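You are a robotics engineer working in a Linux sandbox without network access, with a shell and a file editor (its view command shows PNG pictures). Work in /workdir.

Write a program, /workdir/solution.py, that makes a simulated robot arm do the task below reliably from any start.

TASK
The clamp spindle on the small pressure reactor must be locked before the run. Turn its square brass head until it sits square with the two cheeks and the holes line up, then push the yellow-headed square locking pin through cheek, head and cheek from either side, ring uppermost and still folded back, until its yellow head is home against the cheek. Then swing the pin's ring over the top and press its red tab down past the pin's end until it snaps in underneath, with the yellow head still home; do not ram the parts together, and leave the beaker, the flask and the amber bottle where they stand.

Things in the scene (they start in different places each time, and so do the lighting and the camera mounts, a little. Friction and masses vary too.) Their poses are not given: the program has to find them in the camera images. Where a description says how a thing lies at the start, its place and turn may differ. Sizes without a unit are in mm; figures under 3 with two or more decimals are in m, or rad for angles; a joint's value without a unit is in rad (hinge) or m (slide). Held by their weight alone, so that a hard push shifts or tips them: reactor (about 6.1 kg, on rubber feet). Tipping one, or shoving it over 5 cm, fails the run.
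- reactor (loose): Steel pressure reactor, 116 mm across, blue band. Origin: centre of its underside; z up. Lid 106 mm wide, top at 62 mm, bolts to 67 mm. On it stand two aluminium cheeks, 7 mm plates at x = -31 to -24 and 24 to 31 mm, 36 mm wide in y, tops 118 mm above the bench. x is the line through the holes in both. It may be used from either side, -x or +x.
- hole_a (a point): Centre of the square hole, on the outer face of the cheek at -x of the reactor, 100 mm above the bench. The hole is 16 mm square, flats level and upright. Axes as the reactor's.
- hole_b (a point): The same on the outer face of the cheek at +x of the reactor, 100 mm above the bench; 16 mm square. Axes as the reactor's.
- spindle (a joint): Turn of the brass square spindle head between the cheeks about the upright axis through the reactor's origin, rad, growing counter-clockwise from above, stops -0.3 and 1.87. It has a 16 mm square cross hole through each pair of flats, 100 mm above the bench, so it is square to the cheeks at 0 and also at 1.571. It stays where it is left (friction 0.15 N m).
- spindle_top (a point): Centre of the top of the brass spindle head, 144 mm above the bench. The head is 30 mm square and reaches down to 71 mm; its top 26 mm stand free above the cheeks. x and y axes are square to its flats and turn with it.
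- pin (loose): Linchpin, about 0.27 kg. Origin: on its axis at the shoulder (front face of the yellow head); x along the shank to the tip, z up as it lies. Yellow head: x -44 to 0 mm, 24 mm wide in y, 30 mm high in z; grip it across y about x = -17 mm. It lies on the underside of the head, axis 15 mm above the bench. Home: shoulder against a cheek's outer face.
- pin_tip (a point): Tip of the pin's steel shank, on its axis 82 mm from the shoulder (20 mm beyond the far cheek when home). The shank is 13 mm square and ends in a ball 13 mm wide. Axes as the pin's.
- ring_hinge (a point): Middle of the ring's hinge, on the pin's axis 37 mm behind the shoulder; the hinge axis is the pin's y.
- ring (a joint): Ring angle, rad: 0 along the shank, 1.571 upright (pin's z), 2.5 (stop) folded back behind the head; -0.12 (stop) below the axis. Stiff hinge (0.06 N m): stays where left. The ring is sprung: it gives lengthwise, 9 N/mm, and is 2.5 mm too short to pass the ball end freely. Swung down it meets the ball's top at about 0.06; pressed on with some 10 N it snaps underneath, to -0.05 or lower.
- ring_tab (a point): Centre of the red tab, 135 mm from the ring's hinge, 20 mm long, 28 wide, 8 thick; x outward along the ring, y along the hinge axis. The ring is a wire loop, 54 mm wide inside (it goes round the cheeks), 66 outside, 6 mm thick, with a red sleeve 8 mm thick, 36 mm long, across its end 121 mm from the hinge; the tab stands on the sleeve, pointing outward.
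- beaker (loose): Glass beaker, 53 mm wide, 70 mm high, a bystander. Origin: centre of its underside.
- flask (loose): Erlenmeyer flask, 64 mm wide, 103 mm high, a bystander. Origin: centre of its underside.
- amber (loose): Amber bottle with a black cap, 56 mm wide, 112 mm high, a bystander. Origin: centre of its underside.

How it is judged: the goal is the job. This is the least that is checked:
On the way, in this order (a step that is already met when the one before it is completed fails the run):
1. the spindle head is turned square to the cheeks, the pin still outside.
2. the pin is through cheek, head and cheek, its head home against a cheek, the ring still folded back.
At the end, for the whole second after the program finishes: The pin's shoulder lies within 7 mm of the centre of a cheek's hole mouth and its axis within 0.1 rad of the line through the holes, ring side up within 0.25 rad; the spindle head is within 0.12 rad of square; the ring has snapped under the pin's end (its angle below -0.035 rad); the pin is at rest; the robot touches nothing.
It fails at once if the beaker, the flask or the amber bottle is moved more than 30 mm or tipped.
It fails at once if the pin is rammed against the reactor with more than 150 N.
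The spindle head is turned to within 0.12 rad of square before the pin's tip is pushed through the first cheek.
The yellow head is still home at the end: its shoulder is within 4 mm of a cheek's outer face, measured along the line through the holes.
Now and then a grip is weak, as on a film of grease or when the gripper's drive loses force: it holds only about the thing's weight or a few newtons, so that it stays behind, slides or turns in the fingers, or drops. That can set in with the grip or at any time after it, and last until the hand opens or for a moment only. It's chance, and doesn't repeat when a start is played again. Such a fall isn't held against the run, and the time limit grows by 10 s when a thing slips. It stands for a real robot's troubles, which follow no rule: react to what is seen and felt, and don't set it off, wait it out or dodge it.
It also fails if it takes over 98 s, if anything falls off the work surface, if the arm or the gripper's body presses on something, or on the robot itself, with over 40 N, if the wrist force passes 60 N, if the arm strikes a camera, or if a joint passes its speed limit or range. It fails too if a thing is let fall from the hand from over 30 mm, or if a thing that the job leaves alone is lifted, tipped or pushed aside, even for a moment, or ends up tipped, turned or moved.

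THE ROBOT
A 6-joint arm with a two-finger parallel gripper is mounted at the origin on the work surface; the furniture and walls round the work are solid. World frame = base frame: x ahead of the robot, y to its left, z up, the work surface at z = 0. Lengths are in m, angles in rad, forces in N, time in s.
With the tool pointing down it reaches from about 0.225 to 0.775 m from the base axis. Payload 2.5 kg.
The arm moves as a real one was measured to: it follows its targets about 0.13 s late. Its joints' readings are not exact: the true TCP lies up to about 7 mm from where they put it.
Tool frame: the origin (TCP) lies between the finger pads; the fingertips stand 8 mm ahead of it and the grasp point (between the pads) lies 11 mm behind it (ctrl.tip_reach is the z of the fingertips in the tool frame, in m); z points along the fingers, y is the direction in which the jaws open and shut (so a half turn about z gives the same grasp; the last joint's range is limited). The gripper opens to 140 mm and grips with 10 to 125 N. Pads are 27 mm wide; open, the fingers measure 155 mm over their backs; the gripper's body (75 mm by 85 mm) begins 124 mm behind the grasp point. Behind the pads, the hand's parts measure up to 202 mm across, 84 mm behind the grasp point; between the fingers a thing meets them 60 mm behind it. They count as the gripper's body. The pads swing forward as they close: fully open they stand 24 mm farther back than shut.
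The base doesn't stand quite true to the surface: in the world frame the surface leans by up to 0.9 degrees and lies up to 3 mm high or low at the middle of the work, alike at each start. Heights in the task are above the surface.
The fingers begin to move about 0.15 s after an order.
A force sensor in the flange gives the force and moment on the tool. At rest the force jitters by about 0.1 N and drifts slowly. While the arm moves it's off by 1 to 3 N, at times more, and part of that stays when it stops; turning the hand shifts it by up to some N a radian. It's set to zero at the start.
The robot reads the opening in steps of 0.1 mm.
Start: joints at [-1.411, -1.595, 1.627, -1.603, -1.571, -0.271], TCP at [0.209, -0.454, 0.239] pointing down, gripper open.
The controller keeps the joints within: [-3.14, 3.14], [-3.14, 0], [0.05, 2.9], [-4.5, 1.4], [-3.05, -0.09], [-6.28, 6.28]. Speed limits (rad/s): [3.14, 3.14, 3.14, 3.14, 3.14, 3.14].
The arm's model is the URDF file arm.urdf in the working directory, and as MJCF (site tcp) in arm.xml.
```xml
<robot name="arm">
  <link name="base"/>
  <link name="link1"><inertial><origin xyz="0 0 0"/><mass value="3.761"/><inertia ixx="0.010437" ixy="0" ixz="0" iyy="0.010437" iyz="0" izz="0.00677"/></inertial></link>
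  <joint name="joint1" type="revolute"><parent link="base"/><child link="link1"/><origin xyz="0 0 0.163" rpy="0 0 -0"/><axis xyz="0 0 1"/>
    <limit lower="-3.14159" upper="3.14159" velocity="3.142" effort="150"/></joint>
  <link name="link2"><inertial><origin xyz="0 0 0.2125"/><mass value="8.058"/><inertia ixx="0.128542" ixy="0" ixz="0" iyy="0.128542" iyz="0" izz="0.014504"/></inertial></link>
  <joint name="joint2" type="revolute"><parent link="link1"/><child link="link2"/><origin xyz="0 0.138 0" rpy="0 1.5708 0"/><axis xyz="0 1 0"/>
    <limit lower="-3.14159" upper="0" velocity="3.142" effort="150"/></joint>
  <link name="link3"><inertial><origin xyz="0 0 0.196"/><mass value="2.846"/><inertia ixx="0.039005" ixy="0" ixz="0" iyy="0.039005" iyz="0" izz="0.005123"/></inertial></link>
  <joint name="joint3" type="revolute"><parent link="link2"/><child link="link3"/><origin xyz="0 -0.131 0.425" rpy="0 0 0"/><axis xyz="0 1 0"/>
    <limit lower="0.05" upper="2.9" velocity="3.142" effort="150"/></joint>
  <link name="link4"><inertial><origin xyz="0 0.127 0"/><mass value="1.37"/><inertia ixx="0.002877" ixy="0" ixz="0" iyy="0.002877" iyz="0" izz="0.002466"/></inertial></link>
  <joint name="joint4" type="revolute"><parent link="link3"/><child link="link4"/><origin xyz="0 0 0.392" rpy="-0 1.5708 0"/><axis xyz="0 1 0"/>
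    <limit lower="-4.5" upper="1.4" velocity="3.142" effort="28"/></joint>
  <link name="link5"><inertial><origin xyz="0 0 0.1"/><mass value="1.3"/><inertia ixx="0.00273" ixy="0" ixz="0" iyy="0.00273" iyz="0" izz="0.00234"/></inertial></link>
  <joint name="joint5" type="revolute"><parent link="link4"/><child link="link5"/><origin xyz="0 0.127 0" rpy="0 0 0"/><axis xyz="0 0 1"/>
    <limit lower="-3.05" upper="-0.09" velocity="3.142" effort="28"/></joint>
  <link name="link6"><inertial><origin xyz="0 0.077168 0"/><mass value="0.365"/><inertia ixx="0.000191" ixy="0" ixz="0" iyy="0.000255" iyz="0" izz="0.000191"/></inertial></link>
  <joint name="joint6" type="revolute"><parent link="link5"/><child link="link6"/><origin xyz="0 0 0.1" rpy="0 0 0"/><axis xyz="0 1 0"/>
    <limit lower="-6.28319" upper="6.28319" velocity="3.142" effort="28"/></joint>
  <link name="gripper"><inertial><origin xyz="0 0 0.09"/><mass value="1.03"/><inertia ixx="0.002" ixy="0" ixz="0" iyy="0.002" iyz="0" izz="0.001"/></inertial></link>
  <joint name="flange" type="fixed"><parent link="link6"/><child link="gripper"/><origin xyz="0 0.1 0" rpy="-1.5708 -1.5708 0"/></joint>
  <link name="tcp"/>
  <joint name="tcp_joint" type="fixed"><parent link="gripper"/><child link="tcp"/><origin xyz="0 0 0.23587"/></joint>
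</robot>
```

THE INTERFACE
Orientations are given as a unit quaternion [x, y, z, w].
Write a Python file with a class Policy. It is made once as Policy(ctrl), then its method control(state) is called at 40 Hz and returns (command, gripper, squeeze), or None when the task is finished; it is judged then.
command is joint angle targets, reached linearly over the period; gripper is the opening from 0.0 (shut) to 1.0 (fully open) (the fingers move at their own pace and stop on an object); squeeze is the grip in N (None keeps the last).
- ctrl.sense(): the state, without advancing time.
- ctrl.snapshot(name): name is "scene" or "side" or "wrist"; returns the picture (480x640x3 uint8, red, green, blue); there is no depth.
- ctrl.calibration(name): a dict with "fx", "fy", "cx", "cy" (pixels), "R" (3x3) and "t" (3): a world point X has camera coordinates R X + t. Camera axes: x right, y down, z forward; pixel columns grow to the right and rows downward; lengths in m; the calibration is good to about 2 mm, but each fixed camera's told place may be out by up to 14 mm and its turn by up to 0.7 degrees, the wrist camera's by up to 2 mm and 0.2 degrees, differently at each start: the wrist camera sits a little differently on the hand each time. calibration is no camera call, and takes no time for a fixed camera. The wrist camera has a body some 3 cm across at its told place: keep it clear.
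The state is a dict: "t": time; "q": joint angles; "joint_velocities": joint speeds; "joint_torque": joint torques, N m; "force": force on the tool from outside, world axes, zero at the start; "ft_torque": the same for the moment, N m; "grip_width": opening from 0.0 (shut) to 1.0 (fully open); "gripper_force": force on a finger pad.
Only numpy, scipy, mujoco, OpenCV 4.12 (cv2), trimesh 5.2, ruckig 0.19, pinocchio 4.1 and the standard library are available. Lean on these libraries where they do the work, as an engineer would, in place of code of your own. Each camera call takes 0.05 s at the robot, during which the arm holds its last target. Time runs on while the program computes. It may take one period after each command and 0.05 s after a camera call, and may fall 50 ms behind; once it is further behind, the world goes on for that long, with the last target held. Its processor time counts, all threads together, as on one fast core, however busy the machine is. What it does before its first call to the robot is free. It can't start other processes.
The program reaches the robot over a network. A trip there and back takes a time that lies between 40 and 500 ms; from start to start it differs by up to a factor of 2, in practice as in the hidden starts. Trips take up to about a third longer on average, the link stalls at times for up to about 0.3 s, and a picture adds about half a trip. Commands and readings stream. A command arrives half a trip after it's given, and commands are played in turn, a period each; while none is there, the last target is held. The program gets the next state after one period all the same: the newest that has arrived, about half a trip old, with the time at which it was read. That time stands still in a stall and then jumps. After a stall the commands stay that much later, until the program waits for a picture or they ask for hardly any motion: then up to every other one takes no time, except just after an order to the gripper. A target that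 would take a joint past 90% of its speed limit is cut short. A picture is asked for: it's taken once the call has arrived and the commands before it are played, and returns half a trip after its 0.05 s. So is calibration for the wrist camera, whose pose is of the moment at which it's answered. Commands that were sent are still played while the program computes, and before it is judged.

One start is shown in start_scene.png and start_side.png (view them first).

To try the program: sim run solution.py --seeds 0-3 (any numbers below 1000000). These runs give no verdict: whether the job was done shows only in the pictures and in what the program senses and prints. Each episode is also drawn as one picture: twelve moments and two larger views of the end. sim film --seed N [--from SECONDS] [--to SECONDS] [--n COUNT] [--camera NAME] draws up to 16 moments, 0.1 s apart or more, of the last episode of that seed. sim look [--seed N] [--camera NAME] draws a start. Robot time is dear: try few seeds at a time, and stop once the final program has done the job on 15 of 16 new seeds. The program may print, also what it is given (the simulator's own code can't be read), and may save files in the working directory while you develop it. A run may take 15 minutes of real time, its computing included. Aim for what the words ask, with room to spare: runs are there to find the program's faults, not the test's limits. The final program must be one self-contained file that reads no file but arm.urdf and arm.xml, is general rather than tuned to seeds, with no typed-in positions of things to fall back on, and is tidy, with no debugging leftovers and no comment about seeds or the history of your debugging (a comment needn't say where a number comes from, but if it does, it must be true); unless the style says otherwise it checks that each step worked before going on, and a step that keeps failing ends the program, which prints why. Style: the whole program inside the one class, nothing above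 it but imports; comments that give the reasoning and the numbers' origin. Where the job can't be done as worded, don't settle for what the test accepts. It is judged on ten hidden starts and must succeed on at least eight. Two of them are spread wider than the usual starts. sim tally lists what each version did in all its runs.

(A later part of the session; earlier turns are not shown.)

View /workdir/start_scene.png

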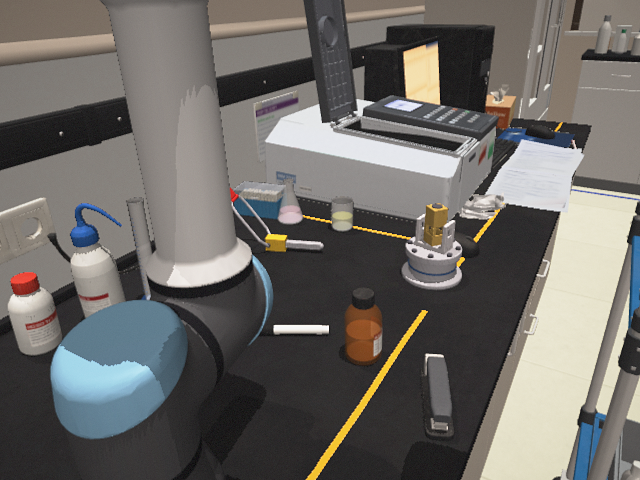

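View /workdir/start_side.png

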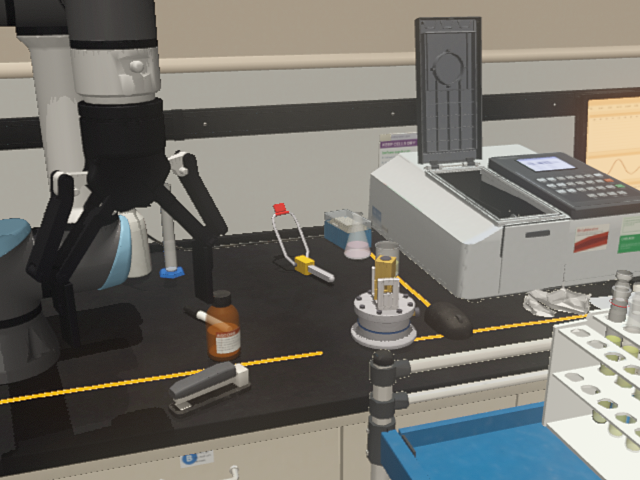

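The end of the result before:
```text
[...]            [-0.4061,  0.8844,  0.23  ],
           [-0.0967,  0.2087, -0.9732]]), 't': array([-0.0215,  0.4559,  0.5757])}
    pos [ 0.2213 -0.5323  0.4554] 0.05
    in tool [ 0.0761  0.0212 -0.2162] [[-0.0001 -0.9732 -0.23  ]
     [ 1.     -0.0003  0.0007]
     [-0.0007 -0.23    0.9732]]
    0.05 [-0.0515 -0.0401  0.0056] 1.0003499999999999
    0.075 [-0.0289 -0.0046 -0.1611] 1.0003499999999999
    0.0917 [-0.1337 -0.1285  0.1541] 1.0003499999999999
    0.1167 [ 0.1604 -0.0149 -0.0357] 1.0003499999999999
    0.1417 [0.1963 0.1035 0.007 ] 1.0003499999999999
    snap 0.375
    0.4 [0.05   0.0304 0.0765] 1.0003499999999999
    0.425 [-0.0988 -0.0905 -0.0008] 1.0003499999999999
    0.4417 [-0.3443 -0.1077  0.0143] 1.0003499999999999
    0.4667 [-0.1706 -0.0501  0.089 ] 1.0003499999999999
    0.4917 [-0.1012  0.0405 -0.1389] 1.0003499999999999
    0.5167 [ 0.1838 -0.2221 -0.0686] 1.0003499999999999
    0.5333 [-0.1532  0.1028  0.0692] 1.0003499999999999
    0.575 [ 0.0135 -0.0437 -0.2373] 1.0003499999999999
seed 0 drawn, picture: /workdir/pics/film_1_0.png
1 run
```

```bash
cd /workdir; cat > dev/a.py <<'E'
import numpy as np,cv2
R=np.array([[ 0.953 , -0.3003, -0.0403],[-0.1335, -0.2968, -0.9456],[ 0.2719,  0.9065, -0.3229]]);t=np.array([-0.4771,  0.1962,  1.1264])
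C=-R.T@t
def bp(u,v,z):
    d=R.T@np.array([(u-315.8)/679.2,(v-240.3)/679.2,1]);return (C+d*(z-C[2])/d[2]).round(3)
for n,a in dict(brass=(335,256,.13),pin=(286,259,.02),tab=(257,210,.095),flask=(365,253,0),beak=(407,271,0),amber=(227,358,0),spec=(472,297,0),spec2=(378,232,0),mouse=(458,315,0),box=(350,240,0),cyl=(179,270,0),wall=(280,228,0),pen=(220,316,0),stap=(228,390,0),edge=(300,398,0),lid=(450,10,.45)).items(): print(n,bp(*a))
im=cv2.imread('start_side.png')[190:360,250:440]
cv2.imwrite('m.png',cv2.resize(im,None,fx=6,fy=6,interpolation=cv2.INTER_CUBIC))
E
python dev/a.py
```

View /workdir/m.png

```text
brass [ 0.517 -0.076  0.13 ]
pin [0.507 0.233 0.02 ]
tab [0.481 0.378 0.095]
flask [0.697 0.25  0.   ]
beak [0.737 0.112 0.   ]
amber [ 0.311 -0.122  0.   ]
spec [ 0.793 -0.058  0.   ]
spec2 [0.782 0.379 0.   ]
mouse [ 0.731 -0.119  0.   ]
box [0.697 0.35  0.   ]
cyl [0.285 0.314 0.   ]
wall [0.566 0.513 0.   ]
pen [0.328 0.042 0.   ]
stap [ 0.295 -0.22   0.   ]
edge [ 0.389 -0.279  0.   ]
lid [4.127 6.305 0.45 ]
```

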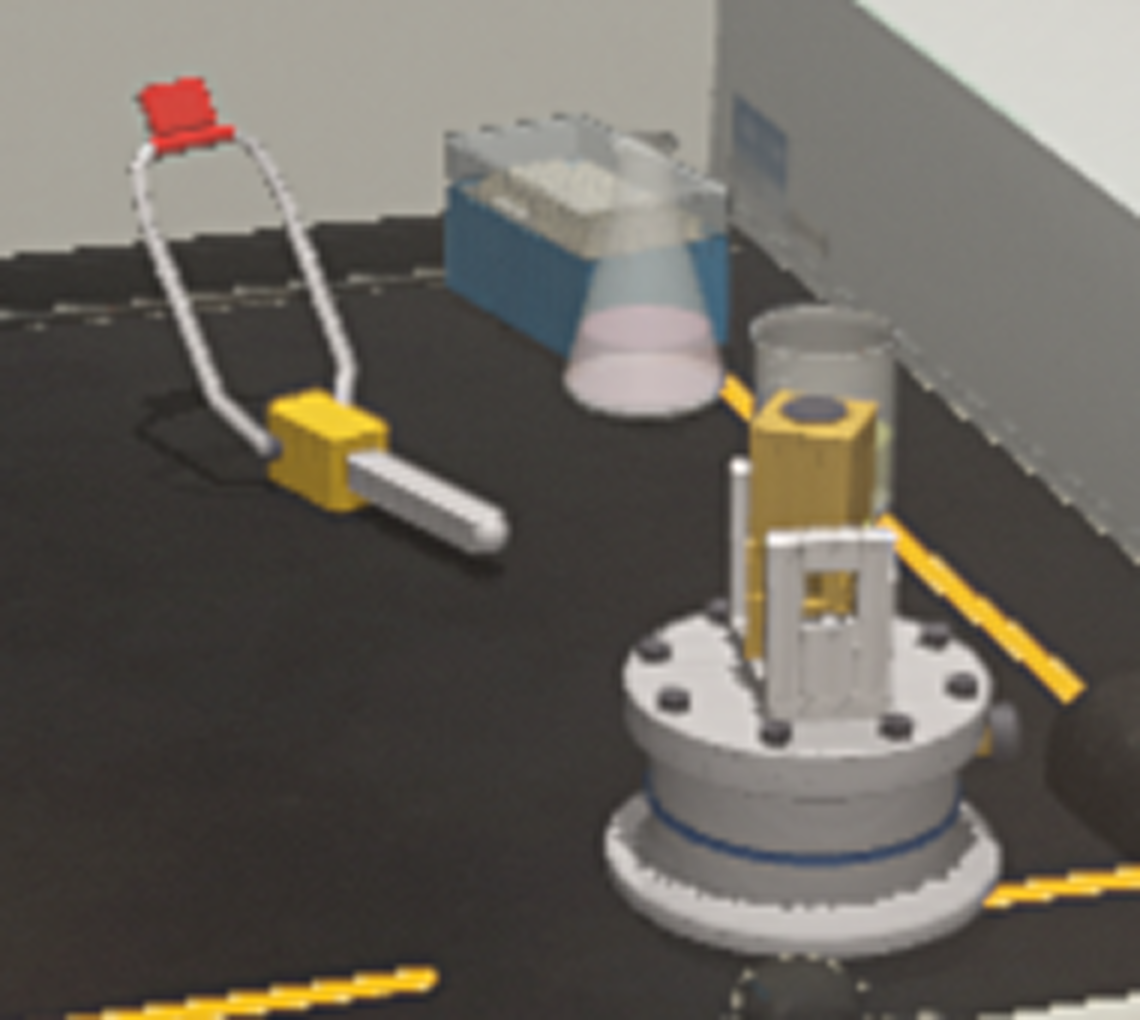

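```bash
cd /workdir; mkdir -p data; cat > dev/p1.py <<'E'
import numpy as np, mujoco, cv2, time, pickle, os
from scipy.spatial.transform import Rotation as Rot
class Policy:
    def __init__(s,ctrl):
        s.c=ctrl; np.set_printoptions(precision=4,suppress=True)
        s.m=mujoco.MjModel.from_xml_path('arm.xml'); s.d=mujoco.MjData(s.m)
        s.st=ctrl.sense(); s.q=np.array(s.st['q']); s.g=1.0; s.log=[]; s.shots=[]
        s.gen=s.run()
    def fk(s,q):
        s.d.qpos[:]=q; mujoco.mj_kinematics(s.m,s.d); mujoco.mj_comPos(s.m,s.d)
        return s.d.site_xpos[0].copy(), s.d.site_xmat[0].reshape(3,3).copy()
    def ik(s,p,R):
        q=s.q.copy(); J=np.zeros((6,6))
        for _ in range(20):
            p0,R0=s.fk(q); e=np.r_[p-p0,Rot.from_matrix(R@R0.T).as_rotvec()]
            if np.abs(e).max()<1e-6: break
            mujoco.mj_jacSite(s.m,s.d,J[:3],J[3:],0); q+=np.linalg.solve(J,e)
        return q
    def down(s,yaw,pitch=0): return (Rot.from_euler('z',yaw)*Rot.from_euler('y',pitch)*Rot.from_euler('x',np.pi)).as_matrix()
    def move(s,p,R,v=.25,w=1.):
        p0,R0=s.fk(s.q); rv=Rot.from_matrix(R@R0.T).as_rotvec(); p=np.array(p)
        T=max(.4,1.5*np.linalg.norm(p-p0)/v,1.5*np.linalg.norm(rv)/w); n=int(T*40)
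        for i in range(1,n+1):
            a=i/n; a=a**3*(10-15*a+6*a*a)
            s.q=s.ik(p0+a*(p-p0),Rot.from_rotvec(a*rv).as_matrix()@R0); yield
    def wait(s,T):
        for _ in range(int(T*40)): yield
    def shot(s,n):
        t0=s.c.sense()['t']; im=s.c.snapshot(n); t1=s.c.sense()['t']; c=s.c.calibration(n); st=s.c.sense()
        s.shots.append((n,im,c,st,s.q.copy()))
        if n=='wrist':
            p,R=s.fk(st['q']); Rc=np.array(c['R']); C=-Rc.T@c['t']
            print(round(t1-t0,3),round(st['t']-t1,3),R.T@(C-p)*1e3,Rot.from_matrix(R.T@Rc.T).as_rotvec(),(p-s.fk(s.q)[0])*1e3,st['force'])
        return im,c
    def bp(s,c,uv,z):
        R=np.array(c['R']);C=-R.T@c['t'];d=R.T@np.array([(uv[0]-c['cx'])/c['fx'],(uv[1]-c['cy'])/c['fy'],1]);return C+d*(z-C[2])/d[2]
    def run(s):
        s.shot('side'); s.shot('scene')
        yield from s.move([.3,-.35,.33],s.down(-1.3))
        yield from s.move([.5,-.0,.33],s.down(-np.pi/2)); yield from s.wait(.4)
        im,c=s.shot('wrist'); s.shot('side'); s.shot('scene')
        h=cv2.cvtColor(im,cv2.COLOR_RGB2HSV); m=((h[...,2]>90)&(h[...,1]<60)).astype(np.uint8); m=cv2.morphologyEx(m,cv2.MORPH_CLOSE,np.ones((15,15)))
        yel=cv2.inRange(h,(12,100,70),(30,255,255)); yel=cv2.morphologyEx(yel,cv2.MORPH_OPEN,np.ones((11,11)))
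        n,l,stt,ce=cv2.connectedComponentsWithStats(yel); P=[s.bp(c,ce[i],.13) for i in range(1,n) if ce[i][1]<330]
        print(P); r=min(P,key=lambda p:np.hypot(p[0]-.53,p[1]+.08)); 
        for dy,z,yaw,pi in [(.03,.22,-1.57,0),(.12,.2,-1.57,-.35),(.13,.17,-1.57,0),(.03,.2,-.8,0),(.03,.2,-2.3,0)]:
            yield from s.move([r[0],r[1]+dy,z],s.down(yaw,pi)); yield from s.wait(.4); s.shot('wrist')
        for y,z in [(.18,.3),(.2,.17)]:
            yield from s.move([.52,y,z],s.down(-1.57)); yield from s.wait(.4); s.shot('wrist')
        s.shot('side'); s.shot('scene')
        for g in (.5,.17,0):
            s.g=g; yield from s.wait(1.2); s.shot('wrist'); s.shot('side')
        pickle.dump((s.shots,s.log),open('data/p1_%d.pk'%(r[0]*1e5),'wb'))
    def control(s,st):
        s.st=st; s.log.append((st,s.q.copy(),s.g))
        try: next(s.gen)
        except StopIteration: return None
        return s.q,s.g,30.
E
sim run dev/p1.py --seeds 0-1; ls data
```

```text
seed 0: ran (23.28 s, 0.07 s of it while the program computed)
  peaks (forces smoothed over 0.04 s; joint_speed as a share of its limit): {'wrist_N': 3.2, 'joint_speed': 0.47}
  printed:
    0.183 0.075 [  76.069    21.217  -216.1821] [-0.1828 -0.1817  1.5633] [-0.0034 -0.0023 -0.0037] [ 1.3923 -1.0676 -0.26  ]
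    [array([ 0.3511, -0.118 ,  0.13  ]), array([ 0.7298, -0.118 ,  0.13  ]), array([ 0.6518, -0.1164,  0.13  ]), array([ 0.6296, -0.1157,  0.13  ]), array([ 0.6115, -0.1149,  0.13  ]), array([ 0.2945, -0.1149,  0.13  ]), array([ 0.4902, -0.1141,  0.13  ]), array([ 0.4245, -0.1133,  0.13  ]), array([ 0.2473, -0.1141,  0.13  ]), array([ 0.2167, -0.1141,  0.13  ]), array([ 0.5228, -0.0606,  0.13  ])]
    0.158 0.083 [  76.0625   21.2193 -216.1783] [-0.1828 -0.1817  1.5633] [-0.0014 -0.0112  0.0004] [ 1.5178 -0.6835 -0.1438]
    0.167 0.075 [  76.0625   21.2188 -216.1795] [-0.1828 -0.1817  1.5633] [-0.0004 -0.0071  0.0008] [ 1.1113 -0.9806 -2.0918]
    0.183 0.083 [  76.0701   21.2162 -216.1852] [-0.1828 -0.1817  1.5633] [-0.0064 -0.0042 -0.0065] [ 1.82   -0.566   0.2027]
    0.175 0.075 [  76.0666   21.2129 -216.1847] [-0.1828 -0.1817  1.5633] [-0.0022 -0.0072 -0.0055] [-1.9188 -0.1151 -0.1484]
    0.175 0.092 [  76.0677   21.2152 -216.1782] [-0.1828 -0.1817  1.5633] [-0.0073 -0.0022 -0.0007] [ 4.6298 -3.1492 -0.4173]
    0.192 0.083 [  76.0685   21.2147 -216.177 ] [-0.1828 -0.1817  1.5633] [-0.0051 -0.0034  0.0009] [ 1.9906 -1.0879 -1.0761]
    0.258 0.067 [  76.0757   21.2173 -216.1865] [-0.1828 -0.1817  1.5633] [-0.0057  0.0063 -0.0072] [ 1.51   -0.8576  0.0633]
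    0.183 0.167 [  76.0621   21.2193 -216.1782] [-0.1828 -0.1817  1.5633] [ 0.0035 -0.0097  0.0005] [ 1.4818 -0.923  -0.1923]
    0.192 0.083 [  76.0757   21.2174 -216.1861] [-0.1828 -0.1817  1.5633] [-0.0057  0.0063 -0.0072] [ 1.4212 -0.7666  0.112 ]
    0.192 0.083 [  76.0679   21.2164 -216.1791] [-0.1828 -0.1817  1.5633] [-0.0029 -0.0039 -0.0007] [ 1.8965 -0.8061  0.1058]
seed 1: ran (23.15 s, 0.05 s of it while the program computed)
  peaks (forces smoothed over 0.04 s; joint_speed as a share of its limit): {'wrist_N': 3.2, 'joint_speed': 0.49}
  printed:
    0.175 0.058 [  76.0761   21.2189 -216.1833] [-0.1828 -0.1817  1.5633] [-0.0023  0.0075 -0.0037] [-1.7113  0.0986 -0.6715]
    [array([ 0.7303, -0.118 ,  0.13  ]), array([ 0.6543, -0.1167,  0.13  ]), array([ 0.6136, -0.1151,  0.13  ]), array([ 0.2941, -0.1144,  0.13  ]), array([ 0.4601, -0.1136,  0.13  ]), array([ 0.404 , -0.0902,  0.13  ]), array([0.5817, 0.0469, 0.13  ])]
    0.158 0.075 [  76.073    21.2206 -216.183 ] [-0.1828 -0.1817  1.5633] [-0.0006  0.0024 -0.0029] [-1.6379 -0.3271  0.2938]
    0.15 0.067 [  76.0739   21.216  -216.1835] [-0.1828 -0.1817  1.5633] [-0.0068  0.0069 -0.0065] [-0.4813  0.6538  1.1094]
    0.158 0.075 [  76.0724   21.2205 -216.1767] [-0.1828 -0.1817  1.5633] [ 0.0042 -0.0032  0.0025] [-0.7293 -0.4554  0.9322]
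    0.167 0.075 [  76.0695   21.2184 -216.1809] [-0.1828 -0.1817  1.5633] [-0.0004  0.0004 -0.001 ] [0.418  1.6723 0.0306]
    0.15 0.067 [  76.0682   21.223  -216.1835] [-0.1828 -0.1817  1.5633] [-0.0037 -0.0059 -0.0063] [-3.8507  0.9137  0.8048]
    0.15 0.067 [  76.0688   21.2196 -216.1832] [-0.1828 -0.1817  1.5633] [-0.0035 -0.0033 -0.0055] [-1.5698 -0.863  -0.1004]
    0.142 0.075 [  76.0743   21.2173 -216.184 ] [-0.1828 -0.1817  1.5633] [-0.0083  0.002  -0.0038] [-1.2785 -0.5994  0.498 ]
    0.158 0.058 [  76.0757   21.2159 -216.1796] [-0.1828 -0.1817  1.5633] [-0.0018  0.0068  0.0005] [-1.3707 -0.4758  0.4461]
    0.167 0.058 [  76.0691   21.2154 -216.1812] [-0.1828 -0.1817  1.5633] [-0.0074 -0.0004 -0.0019] [-1.5129 -0.4278  0.6125]
    0.167 0.067 [  76.0699   21.2242 -216.1802] [-0.1828 -0.1817  1.5633] [ 0.0056  0.0012 -0.0002] [-1.0998 -0.8216  0.734 ]
seed 0 drawn, picture: /workdir/pics/film_3_0.png
seed 1 drawn, picture: /workdir/pics/film_3_1.png
2 run
p1_46010.pk
p1_52277.pk
```

```bash
cd /workdir; cat > dev/mont.py <<'E'
import pickle,sys,cv2,numpy as np
sh,_=pickle.load(open(sys.argv[1],'rb'))
idx=[int(a) for a in sys.argv[2].split(',')]
ims=[sh[i][1][...,::-1].copy() for i in idx]
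for i,im in zip(idx,ims): cv2.putText(im,str(i),(5,25),0,.8,(0,255,0),2)
while len(ims)%3: ims.append(ims[0]*0)
cv2.imwrite('m.png',np.vstack([np.hstack(ims[i:i+3]) for i in range(0,len(ims),3)]))
E
python dev/mont.py data/p1_52277.pk 2,5,6,7,8,9,10,11,12,16,17,18
```

View /workdir/m.png

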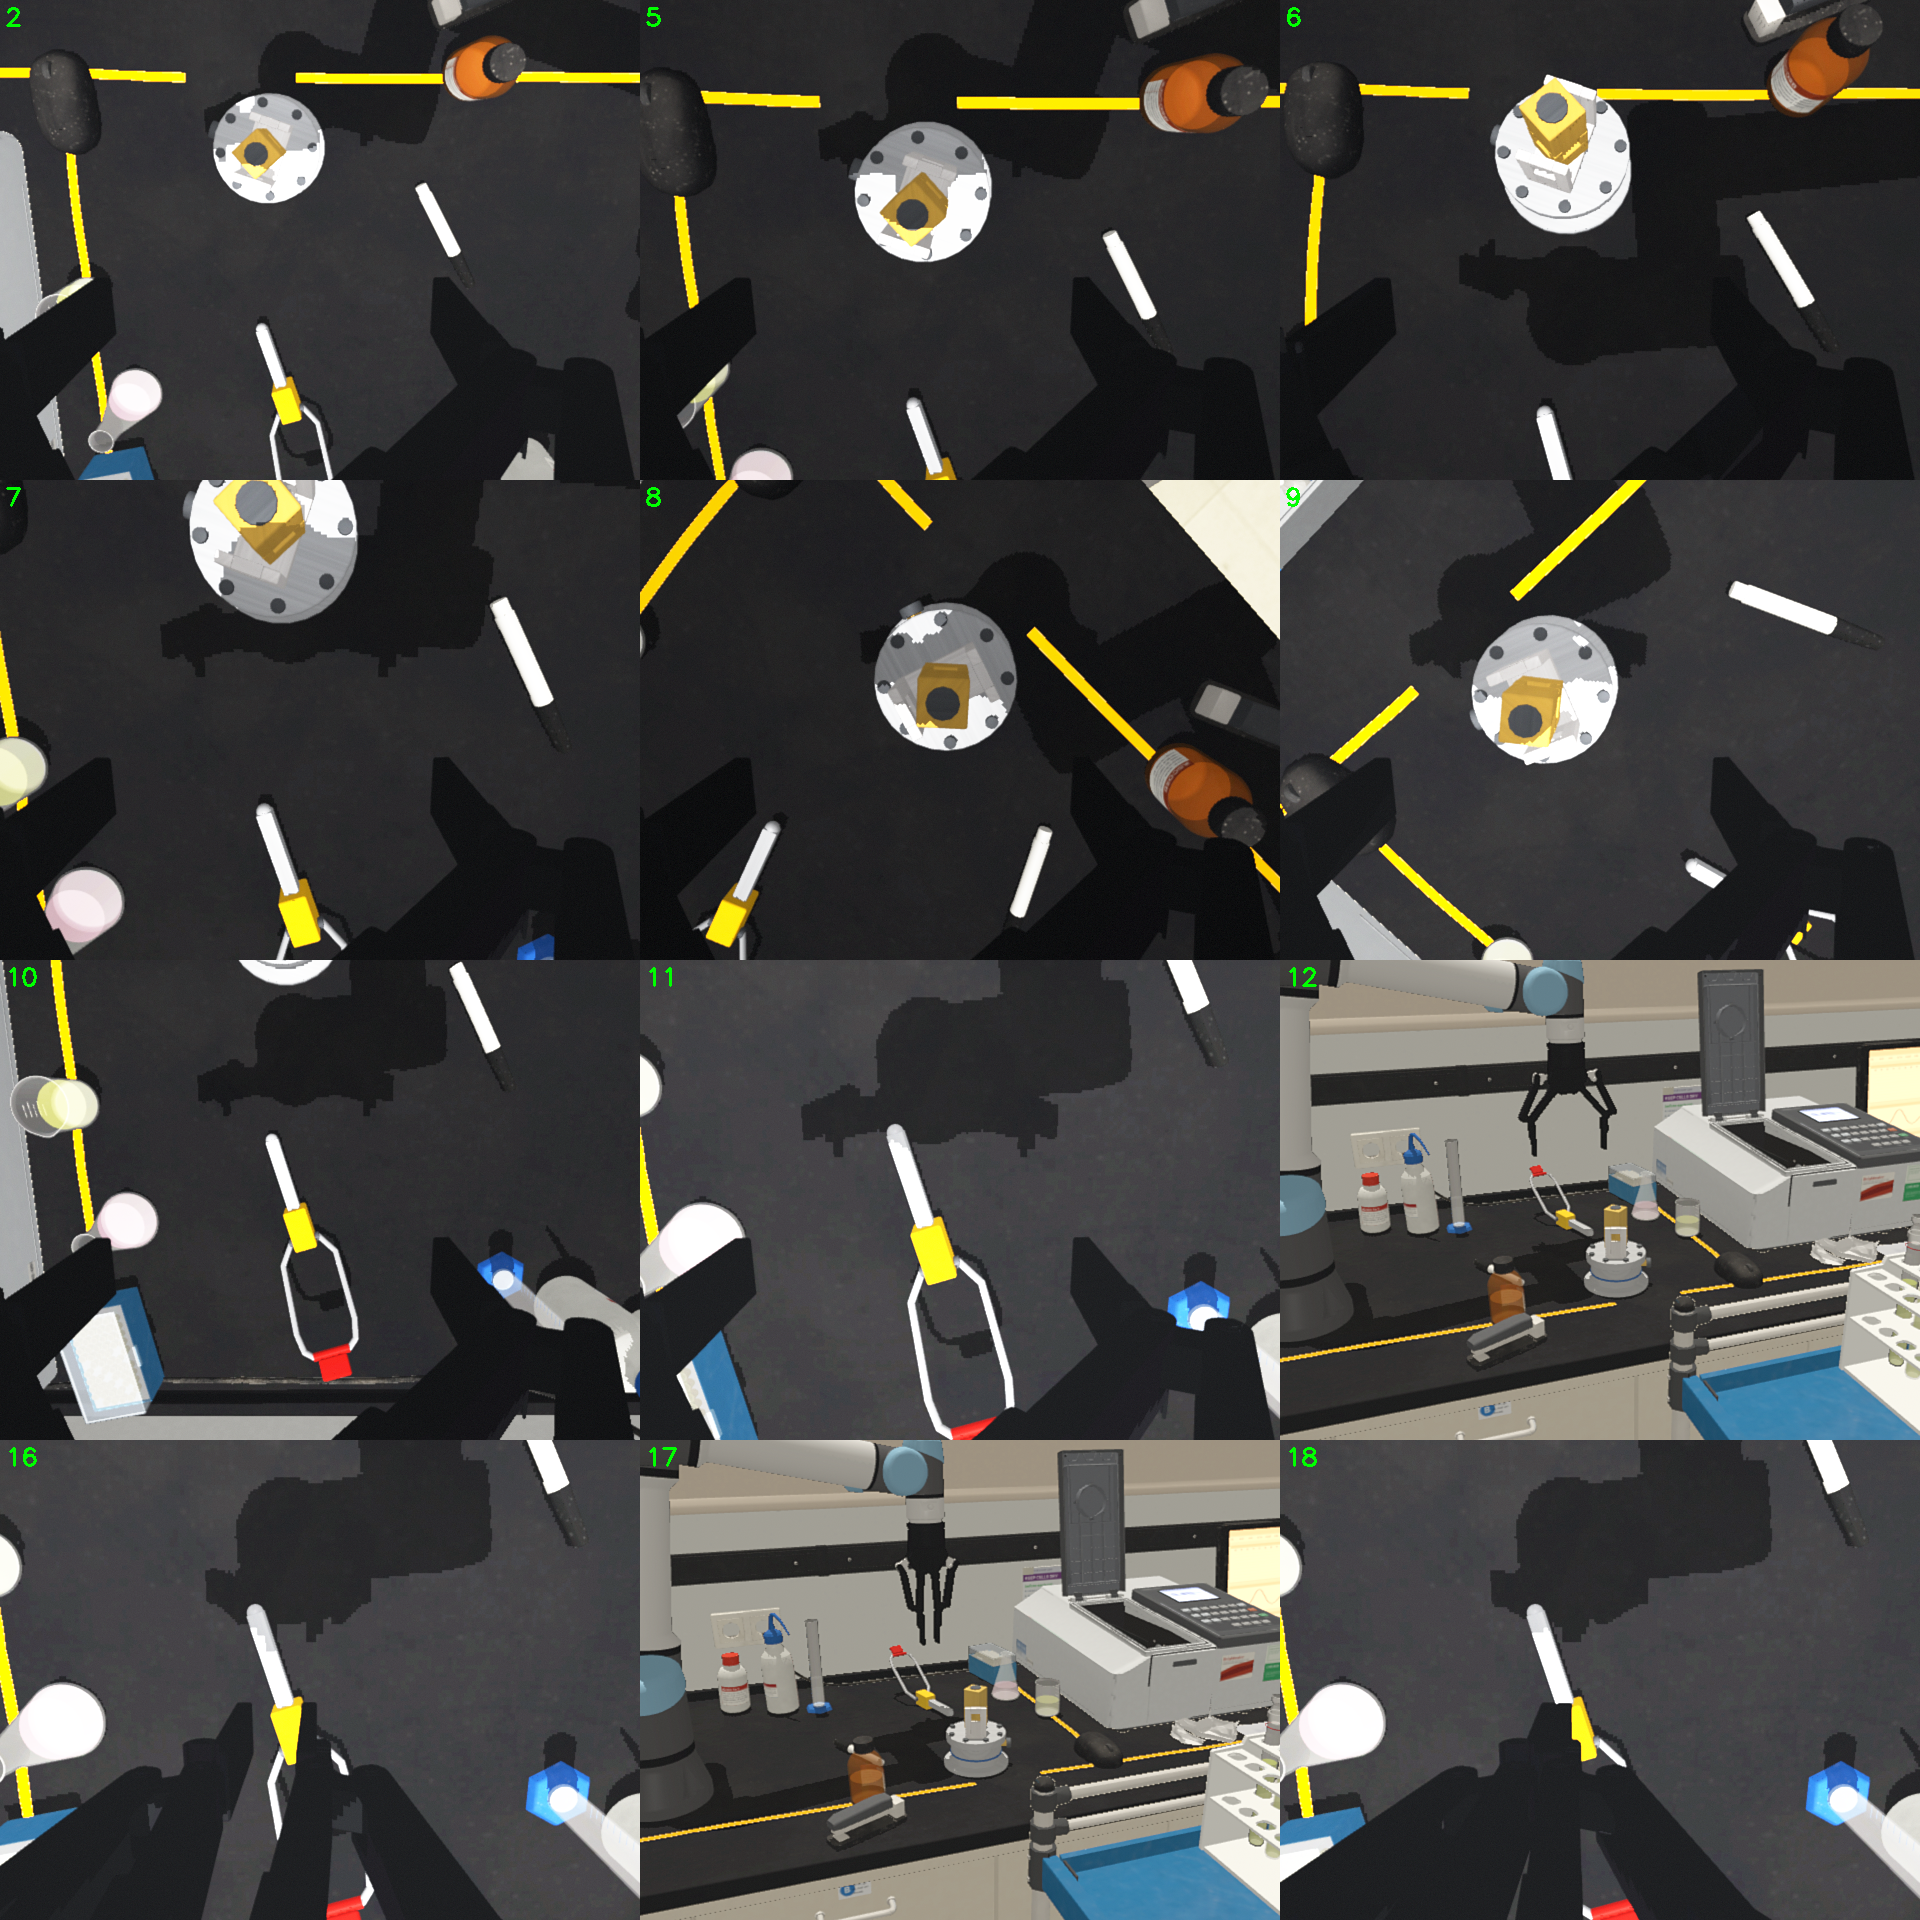

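```bash
cd /workdir; cat > dev/z.py <<'E'
import pickle,sys,cv2,numpy as np
sh,_=pickle.load(open('data/p1_52277.pk','rb'))
out=[]
for i,(u,v) in [(5,(283,192)),(6,(283,155)),(8,(305,195)),(9,(265,208)),(11,(275,240)),(11,(320,390))]:
    im=sh[i][1][v-90:v+90,u-90:u+90,::-1]; out.append(cv2.resize(im,(720,720),interpolation=cv2.INTER_NEAREST))
cv2.imwrite('m.png',np.vstack([np.hstack(out[:3]),np.hstack(out[3:])]))
E
python dev/z.py; cp m.png m2.png; python dev/mont.py data/p1_46010.pk 2,3,4,10,11,13
```

View /workdir/m2.png

View /workdir/m.png

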